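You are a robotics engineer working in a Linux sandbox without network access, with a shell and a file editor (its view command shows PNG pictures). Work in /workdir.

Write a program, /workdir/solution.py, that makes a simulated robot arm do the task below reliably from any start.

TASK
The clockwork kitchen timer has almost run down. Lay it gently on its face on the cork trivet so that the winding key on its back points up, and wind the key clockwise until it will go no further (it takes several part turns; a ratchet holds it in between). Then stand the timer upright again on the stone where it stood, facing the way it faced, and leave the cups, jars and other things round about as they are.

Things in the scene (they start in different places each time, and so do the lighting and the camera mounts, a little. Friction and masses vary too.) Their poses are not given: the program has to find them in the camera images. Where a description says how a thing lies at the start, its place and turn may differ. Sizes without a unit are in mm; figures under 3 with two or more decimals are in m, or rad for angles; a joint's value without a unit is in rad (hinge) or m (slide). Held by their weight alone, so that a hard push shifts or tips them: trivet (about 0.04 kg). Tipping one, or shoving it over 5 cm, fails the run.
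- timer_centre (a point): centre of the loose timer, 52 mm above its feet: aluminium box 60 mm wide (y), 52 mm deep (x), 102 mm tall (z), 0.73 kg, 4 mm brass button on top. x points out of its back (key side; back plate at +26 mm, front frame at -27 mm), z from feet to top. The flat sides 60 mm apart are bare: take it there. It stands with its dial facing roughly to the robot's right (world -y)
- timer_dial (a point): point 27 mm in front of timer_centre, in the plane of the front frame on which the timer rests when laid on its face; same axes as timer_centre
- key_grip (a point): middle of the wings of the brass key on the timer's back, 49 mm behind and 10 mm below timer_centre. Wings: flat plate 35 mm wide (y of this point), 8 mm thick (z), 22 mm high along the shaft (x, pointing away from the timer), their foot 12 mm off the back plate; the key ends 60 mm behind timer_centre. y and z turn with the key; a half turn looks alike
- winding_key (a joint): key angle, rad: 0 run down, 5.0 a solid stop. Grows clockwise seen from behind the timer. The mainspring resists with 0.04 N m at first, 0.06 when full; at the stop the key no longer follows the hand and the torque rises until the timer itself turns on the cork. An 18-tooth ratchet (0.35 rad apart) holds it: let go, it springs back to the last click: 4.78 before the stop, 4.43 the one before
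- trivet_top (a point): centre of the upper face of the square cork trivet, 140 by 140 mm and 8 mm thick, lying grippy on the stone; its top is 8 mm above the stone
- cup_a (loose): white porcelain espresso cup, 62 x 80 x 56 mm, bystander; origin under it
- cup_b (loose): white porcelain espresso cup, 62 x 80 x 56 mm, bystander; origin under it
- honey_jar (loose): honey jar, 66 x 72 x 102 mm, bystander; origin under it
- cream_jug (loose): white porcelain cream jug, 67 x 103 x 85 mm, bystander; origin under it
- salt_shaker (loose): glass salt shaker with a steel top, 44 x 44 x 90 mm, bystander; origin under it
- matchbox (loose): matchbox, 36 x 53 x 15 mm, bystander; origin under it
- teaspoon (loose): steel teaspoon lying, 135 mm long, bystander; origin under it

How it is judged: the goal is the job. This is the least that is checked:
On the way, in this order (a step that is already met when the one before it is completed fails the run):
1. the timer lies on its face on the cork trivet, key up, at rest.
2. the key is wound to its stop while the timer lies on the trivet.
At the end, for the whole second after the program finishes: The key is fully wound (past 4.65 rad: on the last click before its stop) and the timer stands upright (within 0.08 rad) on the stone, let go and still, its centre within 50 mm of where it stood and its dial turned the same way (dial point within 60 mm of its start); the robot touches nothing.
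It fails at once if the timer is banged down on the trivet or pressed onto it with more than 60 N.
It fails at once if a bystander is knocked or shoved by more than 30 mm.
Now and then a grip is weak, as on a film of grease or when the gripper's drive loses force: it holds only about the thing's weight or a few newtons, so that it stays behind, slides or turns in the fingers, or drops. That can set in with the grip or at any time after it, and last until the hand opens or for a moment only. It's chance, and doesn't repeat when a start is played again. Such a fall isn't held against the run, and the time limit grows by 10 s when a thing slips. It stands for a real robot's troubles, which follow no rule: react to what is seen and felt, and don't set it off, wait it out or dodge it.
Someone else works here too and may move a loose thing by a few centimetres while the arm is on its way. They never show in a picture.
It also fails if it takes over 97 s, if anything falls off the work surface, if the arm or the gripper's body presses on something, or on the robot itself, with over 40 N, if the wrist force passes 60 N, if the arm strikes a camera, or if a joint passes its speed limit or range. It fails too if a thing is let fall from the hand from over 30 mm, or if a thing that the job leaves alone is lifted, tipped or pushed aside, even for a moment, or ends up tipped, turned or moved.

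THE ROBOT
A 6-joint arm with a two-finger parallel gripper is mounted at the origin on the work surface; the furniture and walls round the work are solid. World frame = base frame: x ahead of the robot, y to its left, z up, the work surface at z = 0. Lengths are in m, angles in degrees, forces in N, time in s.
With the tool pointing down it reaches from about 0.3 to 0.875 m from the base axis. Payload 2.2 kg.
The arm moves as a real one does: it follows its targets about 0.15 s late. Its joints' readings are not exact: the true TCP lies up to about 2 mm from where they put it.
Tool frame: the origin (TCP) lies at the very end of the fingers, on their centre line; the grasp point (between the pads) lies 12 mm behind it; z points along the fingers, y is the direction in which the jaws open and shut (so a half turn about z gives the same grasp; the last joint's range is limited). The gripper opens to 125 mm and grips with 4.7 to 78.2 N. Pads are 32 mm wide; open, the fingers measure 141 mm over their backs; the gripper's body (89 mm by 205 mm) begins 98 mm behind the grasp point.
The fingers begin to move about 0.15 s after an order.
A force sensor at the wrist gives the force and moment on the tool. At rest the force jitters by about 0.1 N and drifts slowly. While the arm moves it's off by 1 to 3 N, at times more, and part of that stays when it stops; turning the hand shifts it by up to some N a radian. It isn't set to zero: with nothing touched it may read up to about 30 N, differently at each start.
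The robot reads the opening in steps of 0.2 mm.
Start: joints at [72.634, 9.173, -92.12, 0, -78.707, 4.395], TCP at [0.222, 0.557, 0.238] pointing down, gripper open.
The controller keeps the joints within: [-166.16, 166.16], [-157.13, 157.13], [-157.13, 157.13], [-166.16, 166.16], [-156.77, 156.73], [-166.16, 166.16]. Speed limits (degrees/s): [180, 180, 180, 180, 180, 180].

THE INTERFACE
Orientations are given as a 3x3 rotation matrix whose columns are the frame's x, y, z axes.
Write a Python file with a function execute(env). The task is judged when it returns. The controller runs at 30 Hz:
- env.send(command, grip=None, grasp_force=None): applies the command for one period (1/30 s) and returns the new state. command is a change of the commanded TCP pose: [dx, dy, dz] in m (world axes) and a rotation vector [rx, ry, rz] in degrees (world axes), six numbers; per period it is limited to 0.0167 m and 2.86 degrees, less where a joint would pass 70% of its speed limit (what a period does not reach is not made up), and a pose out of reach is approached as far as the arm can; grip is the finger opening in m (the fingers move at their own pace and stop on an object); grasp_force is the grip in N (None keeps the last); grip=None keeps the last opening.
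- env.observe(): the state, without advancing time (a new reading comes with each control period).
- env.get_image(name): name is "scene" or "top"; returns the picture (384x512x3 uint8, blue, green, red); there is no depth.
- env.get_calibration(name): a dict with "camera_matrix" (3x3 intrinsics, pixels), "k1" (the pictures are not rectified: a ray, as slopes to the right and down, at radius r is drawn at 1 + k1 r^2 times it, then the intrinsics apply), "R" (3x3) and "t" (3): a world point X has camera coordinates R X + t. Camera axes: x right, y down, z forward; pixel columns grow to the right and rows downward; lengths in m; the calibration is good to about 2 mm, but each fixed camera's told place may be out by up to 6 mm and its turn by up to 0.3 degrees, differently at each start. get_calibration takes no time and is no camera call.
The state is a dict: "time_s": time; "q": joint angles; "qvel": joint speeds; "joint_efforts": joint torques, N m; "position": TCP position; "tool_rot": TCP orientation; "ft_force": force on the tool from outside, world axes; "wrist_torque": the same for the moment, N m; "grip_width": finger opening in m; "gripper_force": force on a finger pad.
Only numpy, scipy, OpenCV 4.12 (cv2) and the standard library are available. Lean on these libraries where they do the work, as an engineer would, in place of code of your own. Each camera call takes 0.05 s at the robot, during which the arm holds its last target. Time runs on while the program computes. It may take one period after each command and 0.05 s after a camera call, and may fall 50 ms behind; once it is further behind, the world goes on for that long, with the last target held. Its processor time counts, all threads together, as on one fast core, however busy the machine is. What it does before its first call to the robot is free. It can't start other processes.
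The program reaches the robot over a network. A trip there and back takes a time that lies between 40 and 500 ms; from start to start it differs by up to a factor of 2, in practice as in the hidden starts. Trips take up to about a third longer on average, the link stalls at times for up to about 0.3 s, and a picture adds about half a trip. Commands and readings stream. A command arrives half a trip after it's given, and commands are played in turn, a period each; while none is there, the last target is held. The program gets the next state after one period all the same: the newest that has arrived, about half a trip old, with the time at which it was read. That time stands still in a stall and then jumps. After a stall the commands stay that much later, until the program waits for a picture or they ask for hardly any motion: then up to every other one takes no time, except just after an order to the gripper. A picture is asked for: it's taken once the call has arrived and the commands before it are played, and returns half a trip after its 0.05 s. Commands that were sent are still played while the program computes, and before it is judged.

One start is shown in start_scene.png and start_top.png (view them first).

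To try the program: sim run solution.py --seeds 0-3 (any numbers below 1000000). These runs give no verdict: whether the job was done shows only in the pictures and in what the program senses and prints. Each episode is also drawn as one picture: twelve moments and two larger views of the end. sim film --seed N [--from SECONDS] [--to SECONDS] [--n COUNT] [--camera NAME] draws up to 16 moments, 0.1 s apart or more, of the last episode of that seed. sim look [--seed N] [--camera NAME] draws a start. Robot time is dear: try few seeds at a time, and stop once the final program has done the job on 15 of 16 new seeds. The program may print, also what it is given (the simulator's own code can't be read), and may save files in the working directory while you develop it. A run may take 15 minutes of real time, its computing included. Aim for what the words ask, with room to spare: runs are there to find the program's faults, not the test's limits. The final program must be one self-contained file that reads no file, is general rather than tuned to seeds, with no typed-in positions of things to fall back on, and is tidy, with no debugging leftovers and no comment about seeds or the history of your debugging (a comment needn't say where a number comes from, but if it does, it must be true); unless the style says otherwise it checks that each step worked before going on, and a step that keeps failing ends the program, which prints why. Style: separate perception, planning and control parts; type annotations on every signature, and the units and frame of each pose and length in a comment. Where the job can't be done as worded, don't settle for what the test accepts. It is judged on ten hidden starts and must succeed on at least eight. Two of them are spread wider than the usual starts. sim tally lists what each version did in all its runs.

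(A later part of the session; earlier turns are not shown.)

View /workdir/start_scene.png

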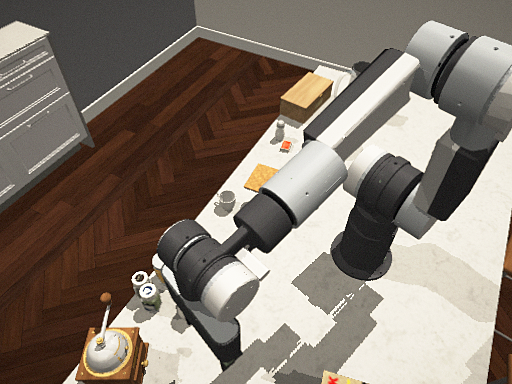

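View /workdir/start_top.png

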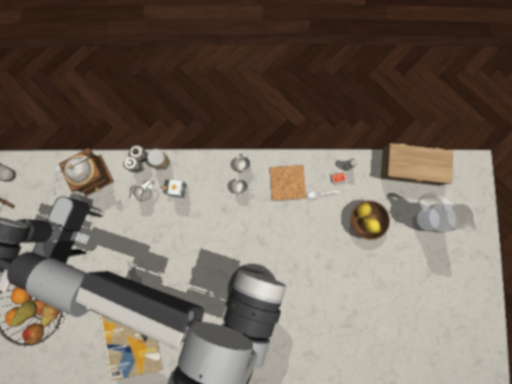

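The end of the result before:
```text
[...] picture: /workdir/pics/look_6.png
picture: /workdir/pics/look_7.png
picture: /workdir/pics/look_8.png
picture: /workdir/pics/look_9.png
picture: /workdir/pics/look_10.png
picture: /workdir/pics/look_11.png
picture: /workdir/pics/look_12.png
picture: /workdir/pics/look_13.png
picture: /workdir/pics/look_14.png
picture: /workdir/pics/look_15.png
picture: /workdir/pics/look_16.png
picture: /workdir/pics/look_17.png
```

```bash
cd /workdir; python3 -c "
import cv2,numpy as np
ims=[cv2.resize(cv2.imread(f'pics/look_{i}.png')[130:250,70:410],None,fx=2.4,fy=2.4,interpolation=cv2.INTER_CUBIC) for i in range(6,18)]
cv2.imwrite('m.png',np.vstack([np.hstack(ims[i:i+2]) for i in range(0,12,2)]))
"
```

View /workdir/m.png

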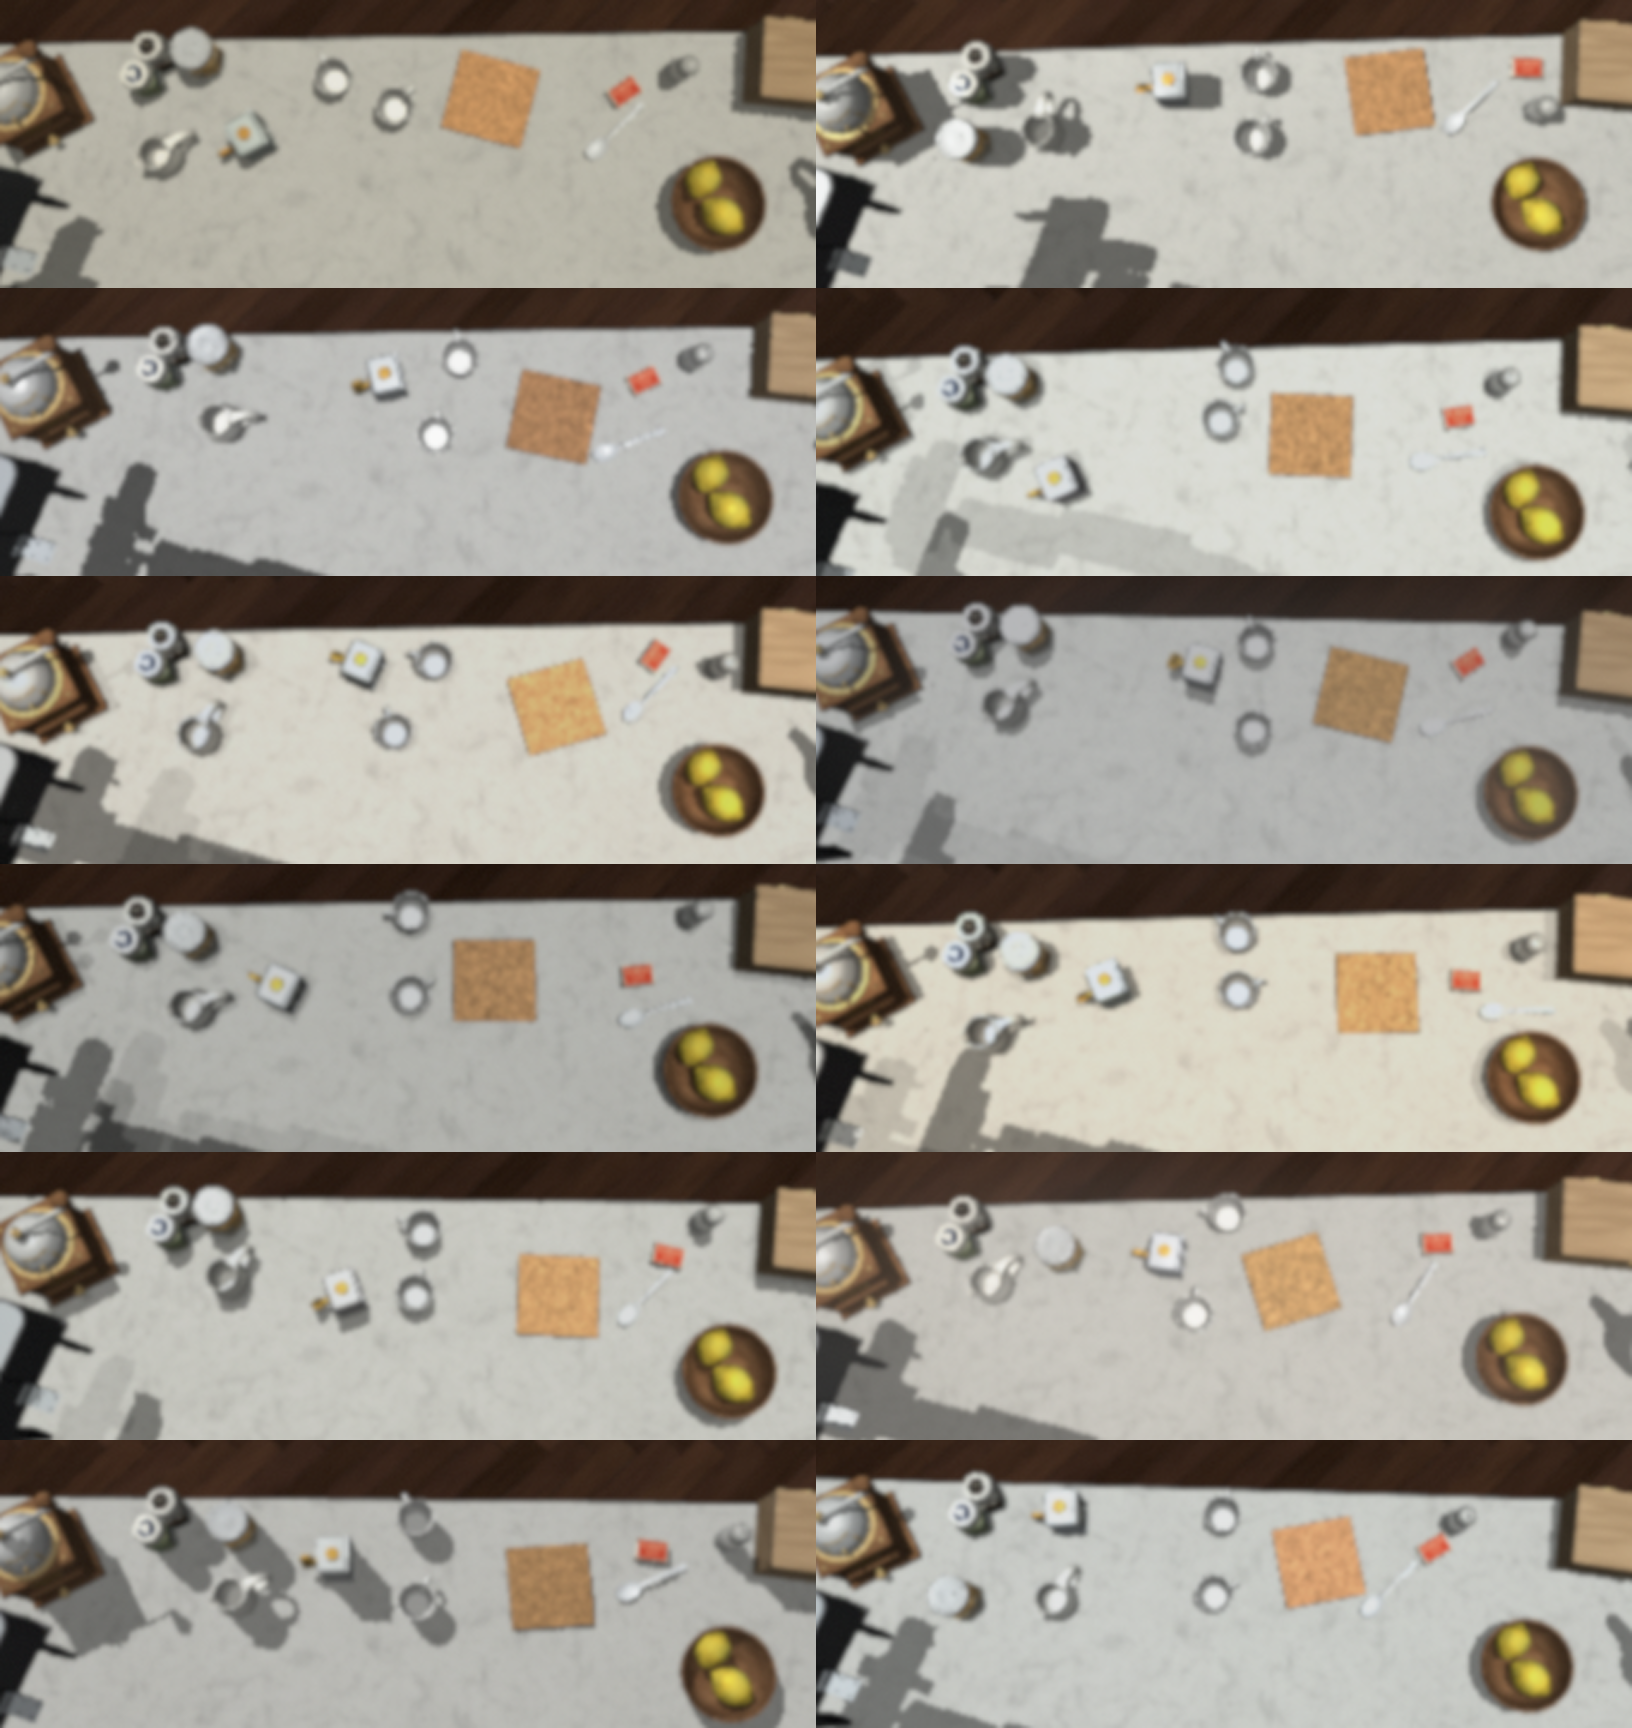

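```bash
cd /workdir; cat > dev/col.py <<'E'
import cv2,numpy as np
out=[]
for i in range(5,18):
    im=cv2.imread(f'pics/look_{i}.png')[130:250,100:400]
    f=cv2.GaussianBlur(im.astype(np.float32),(0,0),0.6)
    stone=np.median(f[70:110].reshape(-1,3),0)
    g=f/stone
    y=(np.minimum(g[...,1],g[...,2])-g[...,0])/(g.mean(2)+.15)
    r=(g[...,2]-g[...,1])/(g.mean(2)+.15)
    n,lab,st,c=cv2.connectedComponentsWithStats((y>0.15).astype(np.uint8))
    print(i,stone,[(tuple(c[k].round().astype(int).tolist()),int(st[k,4]),round(float(y[lab==k].max()),2),round(float(r[lab==k].mean()/y[lab==k].mean()),2)) for k in range(1,n) if st[k,4]>4 and c[k][1]>22 and 25<c[k][0]<230])
    out.append(cv2.resize(np.dstack([y*0,np.clip(y*500,0,255),np.clip(r*500,0,255)]).astype(np.uint8),None,fx=2,fy=2))
cv2.imwrite('m.png',np.vstack([np.hstack(out[i:i+2]) for i in range(0,12,2)]))
E
python3 dev/col.py
```

View /workdir/m.png

```text
5 [187.02739 193.64337 192.82465] [((210, 49), 1028, 0.23, 1.08), ((123, 44), 18, 0.38, 0.46), ((112, 47), 20, 0.31, 0.55)]
6 [167.11115 180.38696 183.08206] [((174, 41), 1075, 0.26, 1.11), ((58, 27), 26, 0.22, 0.67), ((71, 55), 19, 0.35, 0.73), ((64, 63), 10, 0.25, 0.79)]
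7 [192.65694 201.26093 201.9655 ] [((209, 38), 1016, 0.25, 1.1), ((116, 32), 18, 0.38, 0.48), ((106, 36), 10, 0.26, 0.66), ((38, 60), 16, 0.2, 0.71)]
8 [185.93404 189.10751 188.79788] [((67, 26), 5, 0.17, 0.7), ((130, 35), 16, 0.37, 0.62), ((200, 53), 1010, 0.23, 1.23), ((120, 40), 22, 0.33, 0.58)]
9 [206.34818 213.9069  212.6801 ] [((58, 41), 21, 0.22, 0.66), ((176, 61), 1059, 0.25, 1.06), ((69, 79), 20, 0.43, 0.23), ((60, 85), 8, 0.23, 0.47)]
10 [197.04077 208.34601 211.57791] [((110, 34), 16, 0.33, 0.43), ((120, 34), 18, 0.44, -0.01), ((68, 37), 16, 0.2, 0.72), ((201, 54), 1033, 0.27, 0.75)]
11 [175.44563 177.57098 176.30386] [((197, 49), 1011, 0.25, 0.91), ((119, 35), 24, 0.29, 0.54), ((130, 36), 18, 0.37, 0.13)]
12 [171.37901 176.31091 175.7781 ] [((176, 48), 1071, 0.25, 1.04), ((76, 47), 9, 0.24, 0.46), ((85, 50), 22, 0.45, 0.16)]
13 [197.1452  214.13918 219.2926 ] [((203, 54), 1038, 0.26, 0.88), ((63, 42), 13, 0.2, 0.75), ((90, 48), 13, 0.39, 0.22), ((82, 55), 11, 0.29, 0.53)]
14 [189.30942 196.82999 196.80522] [((67, 28), 25, 0.22, 0.72), ((202, 60), 1067, 0.26, 0.99), ((112, 56), 18, 0.4, 0.36), ((103, 63), 17, 0.33, 0.53)]
15 [188.82675 196.4119  199.03488] [((168, 53), 1034, 0.26, 0.89), ((115, 40), 14, 0.33, 0.46), ((104, 42), 10, 0.24, 0.63)]
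16 [177.82892 182.87976 182.89163] [((72, 40), 9, 0.19, 0.7), ((108, 47), 21, 0.39, 0.58), ((199, 61), 1077, 0.25, 1.01), ((98, 50), 15, 0.3, 0.58)]
17 [195.673   200.25375 197.99721] [((71, 27), 20, 0.39, 0.34), ((62, 31), 8, 0.24, 0.64), ((179, 51), 1009, 0.24, 1.28), ((34, 66), 15, 0.19, 0.7)]
```

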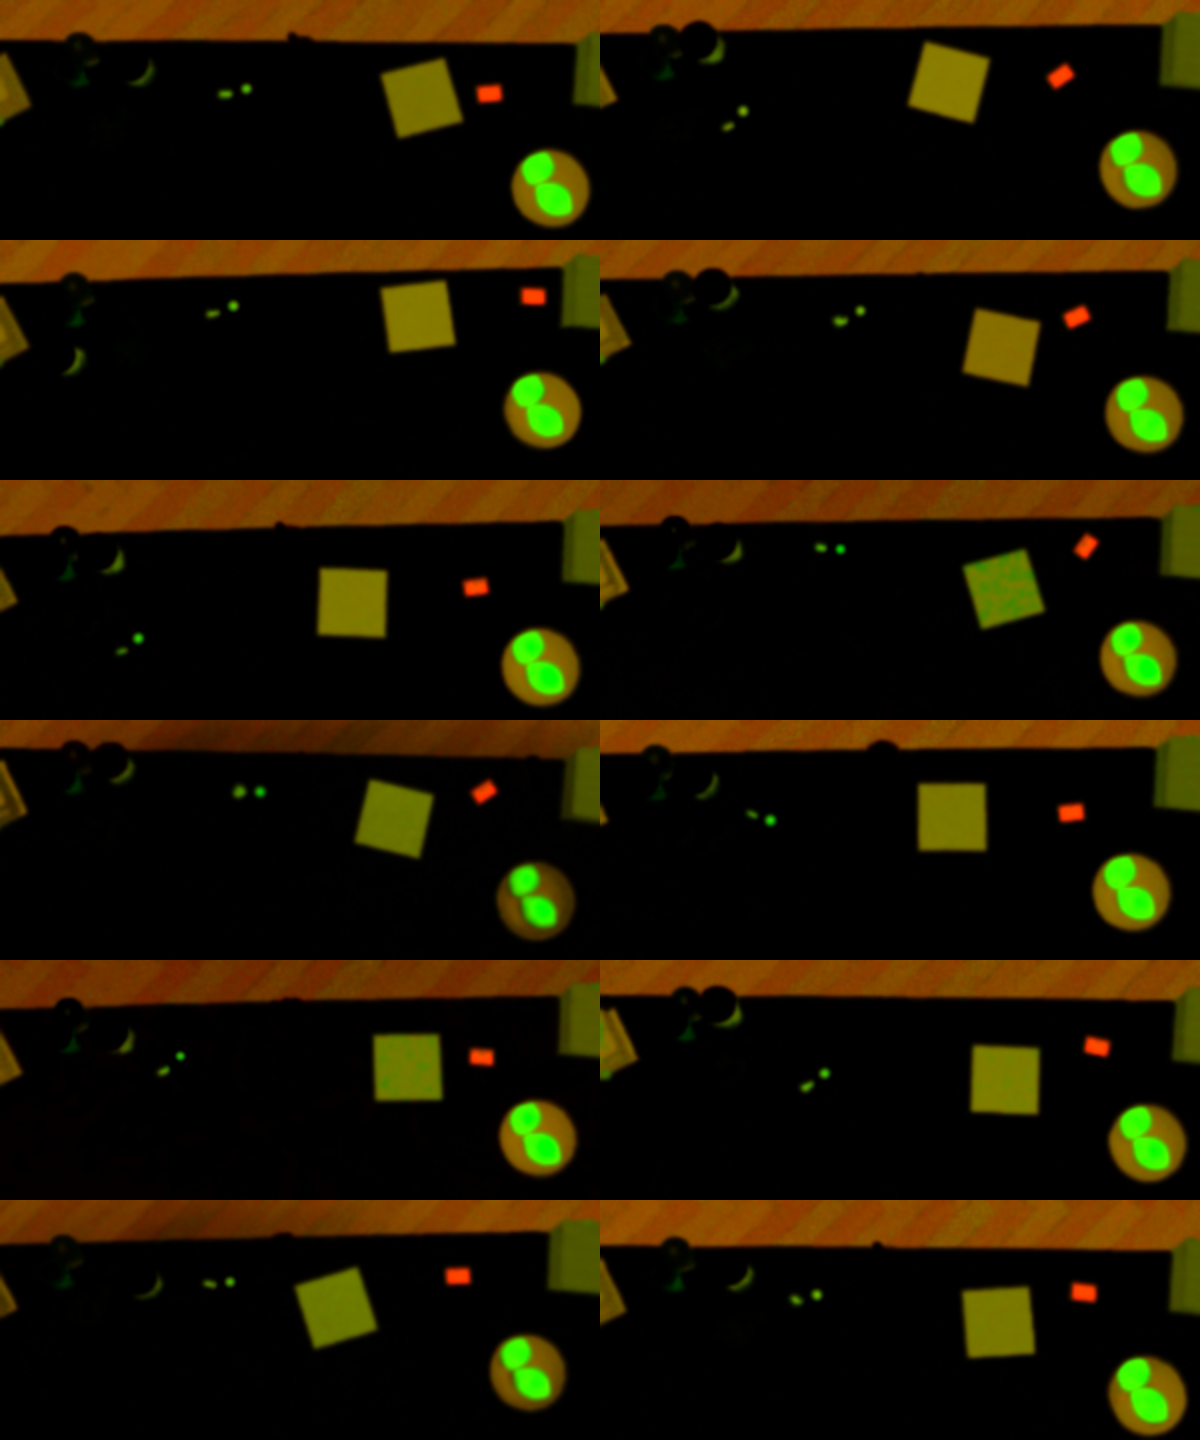

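```bash
cd /workdir; cat > dev/proto.py <<'E'
import numpy as np, cv2, pickle, os
from scipy.spatial.transform import Rotation as Rot
def rz(a): return Rot.from_euler('z',a,degrees=True).as_matrix()
def ry(a): return Rot.from_euler('y',a,degrees=True).as_matrix()
def back(c,uv,z):
    K=c['camera_matrix'];n=cv2.undistortPoints(np.array(uv,float).reshape(-1,1,2),K,np.array([c['k1'],0,0,0.])).reshape(-1,2)
    d=np.c_[n,np.ones(len(n))]@c['R'];o=-c['R'].T@c['t']
    return o+d*((z-o[2])/d[:,2:])
def yel(im):
    f=cv2.GaussianBlur(im.astype(np.float32),(0,0),0.6);g=f/np.median(f[200:300].reshape(-1,3),0)
    return (np.minimum(g[...,1],g[...,2])-g[...,0])/(g.mean(2)+.15)
def execute(env):
    log=[];ims=[];marks=[]
    cal={n:env.get_calibration(n) for n in('scene','top')}
    try: run(env,cal,log,ims,marks)
    finally:
        k=0
        while os.path.exists(f'/workdir/dev/p2_{k}.pkl'):k+=1
        pickle.dump((cal,log,ims,marks),open(f'/workdir/dev/p2_{k}.pkl','wb'))
def run(env,cal,log,ims,marks):
    s=env.observe();P=np.array([.222,.557,.238]);R=rz(68.239)@np.diag([1,-1,-1.])
    def send(c,g=None,f=None):
        s=dict(env.send(c,g,f));s['P']=P.copy();s['Rc']=R.copy();log.append(s);return s
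    def wait(n,g=None,f=None):
        for i in range(n):s=send(np.zeros(6),g,f)
        return s
    def go(p,r,T,grip=None,w=12,guard=None,lin=False):
        nonlocal P,R
        n=int(T*30); rv=Rot.from_matrix(r@R.T).as_rotvec(degrees=True); dp=p-P
        u=np.linspace(0,1,n+1)
        if not lin:u=u*u*(3-2*u)
        for d in np.diff(u):
            P=P+dp*d;R=Rot.from_rotvec(rv*d,degrees=True).as_matrix()@R
            s=send(np.r_[dp*d,rv*d],grip)
            if guard and guard(s):print('guard',s['time_s']);break
        wait(w)
    def snap(name):
        a=env.get_image('scene');b=env.get_image('top');s=env.observe();ims.append((name,a,b,s))
        print(name,round(s['time_s'],2),s['q'].round(0),(s['position']-P).round(4),s['ft_force'].round(1),s['wrist_torque'].round(2),round(s['grip_width'],4),round(s['gripper_force'],1));return b
    def timer(im):
        y=yel(im);n,lab,st,c=cv2.connectedComponentsWithStats((y>0.15).astype(np.uint8));best=(9,)
        ks=[k for k in range(1,n) if 4<st[k,4]<40 and 130<c[k][0]<260 and 150<c[k][1]<230]
        for i in ks:
            for j in ks:
                b=back(cal['top'],c[i],.106)[0];k=back(cal['top'],c[j],.042)[0];d=(k-b)[:2];e=abs(np.linalg.norm(d)-.047)
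                if d[1]>0 and e<best[0]:best=(e,b,np.degrees(np.arctan2(d[1],d[0])))
        print('timer',best);return np.r_[best[1][:2],.052],best[2]
    im=snap('start');c,yaw=timer(im)
    y=yel(im);n,lab,st,cc=cv2.connectedComponentsWithStats((y>0.12).astype(np.uint8))
    k=[k for k in range(1,n) if 900<st[k,4]<1250 and 250<cc[k][0]<330][0];tv=back(cal['top'],cc[k],.008)[0];print('trivet',tv)
    G=ry(35)@np.diag([1,-1,-1.]);g=np.array([.005,0,.006])+G[:,2]*.012
    def hand(c,Rt,b=0):return c+Rt@(g-G[:,2]*b),Rt@G
    go(*hand(c,rz(yaw),.10),2.5,0.1,20)
    print('offset',log[-1]['position']-P,Rot.from_matrix(log[-1]['tool_rot']@R.T).as_rotvec(degrees=True))
    c,yaw=timer(snap('hover'));U=rz(yaw)
    go(*hand(c,U,.07),.6,w=0);go(*hand(c,U),1.2);snap('around')
    wait(40,0.0,50);snap('closed')
    go(*hand(c+[0,0,.02],U),.8);snap('lifted')
    go(*hand(c+[0,0,.12],U),1.,w=0)
    go(*hand(tv+[0,0,.165],rz(90)),2.5);snap('high')
    L=rz(90)@ry(-90)
    go(*hand(tv+[0,0,.1],rz(90)@ry(-45)),1.3);snap('mid')
    go(*hand(tv+[0,0,.07],L),1.3);snap('over')
    go(*hand(tv+[0,0,.039],L),.8);f0=np.mean([s['ft_force'][2] for s in log[-5:]])
    marks.append(len(log));go(*hand(tv+[0,0,.012],L),6,lin=True,guard=lambda s:s['ft_force'][2]-f0>4,w=20);snap('down')
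    Pd=P.copy();cl=Pd-L@g;print('lying',cl)
    wait(25,0.095);snap('released')
    go(*hand(cl,L,.1),1.);snap('backed')
    key=cl+L@[.049,0,-.01];key[2]=.084
    go(key+[0,-.12,.13],R,1.);im=snap('clear')
    y=yel(im);vv,uu=np.nonzero(y>.14);X=back(cal['top'],np.c_[uu,vv],.088);m=np.linalg.norm((X-key)[:,:2],axis=1)<.024
    X=X[m,:2];w=y[vv,uu][m]-.13;mu=np.average(X,0,w);ev,V=np.linalg.eigh(np.cov(X.T,aweights=w));ang=np.degrees(np.arctan2(V[1,1],V[0,1]))
    print('key',mu-key[:2],np.sqrt(ev),ang)
    az=ang-8;az=(az+20)%180-20   # azimuth of tool x
    D=lambda a:rz(a)@np.diag([1,-1,-1.])
    go(key+[0,0,.05],D(az),2.5,0.045);snap('abovekey')
    marks.append(len(log));go(key+[0,0,-.007],D(az),1.);wait(30,0.0,15);snap('keyheld')
    for rep in range(3):
        marks.append(len(log));t0=np.mean([s['wrist_torque'][2] for s in log[-5:]]);hit=[]
        def gd(s):
            if np.mean([s['wrist_torque'][2] for s in log[-3:]])-t0>.15:hit.append(1)
            return hit
        while log[-1]['q'][5]<140 and not hit:
            go(P.copy(),rz(-10)@R,.31,lin=True,w=0,guard=gd)
        wait(15);snap('wound');marks.append(len(log))
        wait(20,.045)
        if hit:break
        go(P.copy(),rz(85)@R,1.5,w=0);go(P.copy(),rz(85)@R,1.5);wait(30,0,15)
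    go(P+[0,0,.07],R,.8,w=0);snap('keyfree')
    a=log[-1]['q'][5]+105
    for i in range(2):go(P.copy(),rz(a/2)@R,max(.5,abs(a)/100),w=0,grip=.1)
    go(*hand(cl,L,.1),2.);snap('hover2')
    go(*hand(cl,L),1.2);wait(40,0,50);snap('closed2')
    go(*hand(cl+[0,0,.04],L),.8,w=0);go(*hand(tv+[0,0,.165],rz(90)),2.2,w=0)
    go(*hand(c+[0,0,.12],U),2.2,w=0);go(*hand(c+[0,0,.04],U),1.);snap('over2')
    go(*hand(c+[0,0,.006],U),.8);f0=np.mean([s['ft_force'][2] for s in log[-5:]])
    marks.append(len(log));go(*hand(c-[0,0,.006],U),3,lin=True,guard=lambda s:s['ft_force'][2]-f0>4,w=20);snap('down2');print(P-U@g)
    wait(25,.095);go(*hand(c,U,.12),1.);snap('end')
E
time sim run dev/proto.py --seeds 0
```

```text
seed 0: stopped at 4.57 s: the program stopped with an error, or used up its computing time (4.57 s)
  peaks (forces smoothed over 0.04 s; joint_speed as a share of its limit): {'wrist_N': 1.01, 'joint_speed': 0.14}
  printed:
    Traceback (most recent call last):
      File "/workdir/dev/proto.py", line 15, in execute
        try: run(env,cal,log,ims,marks)
             ~~~^^^^^^^^^^^^^^^^^^^^^^^
      File "/workdir/dev/proto.py", line 56, in run
        go(*hand(c,U,.07),.6,w=0);go(*hand(c,U),1.2);snap('around')
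        ~~^^^^^^^^^^^^^^^^^^^^^^^
      File "/workdir/dev/proto.py", line 36, in go
        wait(w)
        ~~~~^^^
      File "/workdir/dev/proto.py", line 26, in wait
        return s
               ^
    UnboundLocalError: cannot access local variable 's' where it is not associated with a value
    start 0.38 [ 73.  10. -93.   0. -79.   4.] [-0.0021 -0.0048 -0.0087] [  3.6   7.2 -12.1] [ 0.17 -0.23 -0.07] 0.1251 0.0
    timer (np.float64(0.0018396583217480944), array([0.45596001, 0.12878269, 0.106     ]), np.float64(88.93182034427801))
    trivet [ 0.45584813 -0.21972103  0.008     ]
    offset [0.00040623 0.00051672 0.0006013 ] [ 0.01377105 -0.00912466  0.02160884]
    hover 3.92 [  45.   20. -101.  -23.  -86.  -36.] [0.0004 0.0003 0.0005] [  1.1   5.7 -16.5] [ 1.33 -0.2  -0.04] 0.1001 0.0
    timer (np.float64(0.0026275917336157917), array([0.45596001, 0.12878269, 0.106     ]), np.float64(89.37191544590546))
seed 0 drawn, picture: /workdir/pics/film_2_0.png
1 run

real	0m7.452s
user	0m0.027s
sys	0m0.000s
```

```bash
cd /workdir; rm dev/p2_0.pkl; sed -i 's/for i in range(n):s=send(np.zeros(6),g,f)/for i in range(n):send(np.zeros(6),g,f)/; /^        return s$/d' dev/proto.py; time sim run dev/proto.py --seeds 0
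```

```text
seed 0: ran (67.57 s, 0.13 s of it while the program computed)
  peaks (forces smoothed over 0.04 s; joint_speed as a share of its limit): {'wrist_N': 21.16, 'joint_speed': 0.42}
  printed:
    start 0.38 [ 73.  10. -93.   0. -79.   4.] [-0.0021 -0.0048 -0.0087] [  3.6   7.2 -12.1] [ 0.17 -0.23 -0.07] 0.1251 0.0
    timer (np.float64(0.0018396583217480944), array([0.45596001, 0.12878269, 0.106     ]), np.float64(88.93182034427801))
    trivet [ 0.45584813 -0.21972103  0.008     ]
    offset [0.00040623 0.00051672 0.0006013 ] [ 0.01377105 -0.00912466  0.02160884]
    hover 3.92 [  45.   20. -101.  -23.  -86.  -36.] [0.0004 0.0003 0.0005] [  1.1   5.7 -16.5] [ 1.33 -0.2  -0.04] 0.1001 0.0
    timer (np.float64(0.0026275917336157917), array([0.45596001, 0.12878269, 0.106     ]), np.float64(89.37191544590546))
    around 6.53 [  41.   22. -109.  -26.  -75.  -35.] [0.0004 0.0004 0.0005] [  1.2   5.7 -16.2] [ 1.32 -0.18 -0.03] 0.1001 0.0
    closed 8.26 [  41.   22. -110.  -26.  -75.  -35.] [-0.001  -0.0006  0.0007] [ -2.8   6.2 -12.5] [ 0.88  0.68 -0.62] 0.0599 50.0
    lifted 9.9 [  41.   20. -109.  -26.  -77.  -36.] [0.0004 0.0001 0.0005] [  1.1   5.8 -24.6] [ 2.51 -0.22 -0.02] 0.0599 50.0
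    high 14.17 [   5.   -4. -126.  -38.  -67.  -67.] [0.0004 0.0004 0.0004] [  1.1   5.9 -24.4] [ 2.5  -0.18 -0.05] 0.0599 50.0
    mid 16.25 [ -27.    7. -109.    9.  -69. -121.] [0.0005 0.0005 0.0006] [  1.2   7.2 -19.4] [-0.54 -0.13 -0.08] 0.0599 50.0
    over 18.38 [ -47.   43.  -81.   35. -100. -145.] [ 0.0007 -0.0003  0.0006] [  1.3   4.8 -14.5] [-3.17 -0.07 -0.09] 0.0599 50.0
    guard 23.025
    down 24.06 [ -47.   47.  -81.   34.  -97. -147.] [0.0004 0.0004 0.0031] [0.8 1.6 1.2] [-1.04  0.38  0.03] 0.0599 50.0
    lying [ 0.45584813 -0.21972103  0.03155   ]
    released 25.36 [ -47.   47.  -81.   34.  -97. -147.] [0.0005 0.0002 0.0004] [ 1.1  4.9 -6.7] [-1.46 -0.05 -0.08] 0.095 0.0
    backed 27.25 [ -51.   49.  -69.   33. -107. -145.] [0.0005 0.0006 0.0004] [ 1.3  4.6 -6.9] [-1.46 -0.06 -0.08] 0.095 0.0
    clear 29.14 [ -52.   44.  -62.   34. -117. -139.] [0.0005 0.0004 0.0004] [ 1.4  4.7 -6.6] [-1.44 -0.05 -0.08] 0.095 0.0
    key [0.00240766 0.00042884] [0.00293402 0.00758798] 67.9364504859772
    abovekey 32.47 [ -19.   -0. -113.    0.  -67.  -79.] [0.0003 0.0001 0.0007] [  4.6   7.  -12.3] [ 0.11 -0.23 -0.09] 0.0449 0.0
    keyheld 35.25 [ -19.    4. -116.   -0.  -60.  -79.] [ 0.0014 -0.0003  0.0005] [  6.2   5.5 -13.9] [-0.29 -0.58 -0.03] 0.0087 14.9
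    guard 40.7167
    wound 41.6 [ -19.    4. -116.    0.  -60.  103.] [0.0011 0.0002 0.0005] [  2.4  -7.1 -14.6] [-0.55 -0.47  0.12] 0.0089 15.1
    keyfree 43.44 [ -19.   -1. -113.    0.  -68.  103.] [-0.0001  0.0005 -0.0004] [ -0.1  -6.1 -12.8] [-0.2   0.11 -0.03] 0.0449 0.0
    hover2 50.36 [ -51.   49.  -69.   33. -106. -145.] [0.0005 0.0005 0.0004] [ 1.2  4.7 -6.9] [-1.47 -0.06 -0.09] 0.1001 0.0
    closed2 53.66 [ -47.   47.  -81.   34.  -97. -147.] [ 0.0009 -0.0004  0.0002] [ 1.4  2.  -6.2] [-1.9   0.2   0.02] 0.0599 49.9
    over2 60.64 [  42.   19. -109.  -26.  -79.  -37.] [0.0005 0.0003 0.0006] [  1.2   5.6 -24.4] [ 2.49 -0.2  -0.03] 0.0599 49.9
    guard 62.275
    down2 63.33 [  42.   22. -109.  -26.  -76.  -35.] [ 0.0002 -0.0001  0.0059] [-6.9 13.6  1.9] [ 0.8   1.52 -1.03] 0.0599 50.0
    [0.45596001 0.12878269 0.05626667]
    end 66.09 [  46.   20. -100.  -23.  -87.  -36.] [0.0004 0.0003 0.0004] [  1.4   5.5 -16.3] [ 1.31 -0.19 -0.02] 0.095 0.0
seed 0 drawn, picture: /workdir/pics/film_3_0.png
1 run

real	0m49.678s
user	0m0.026s
sys	0m0.000s
```

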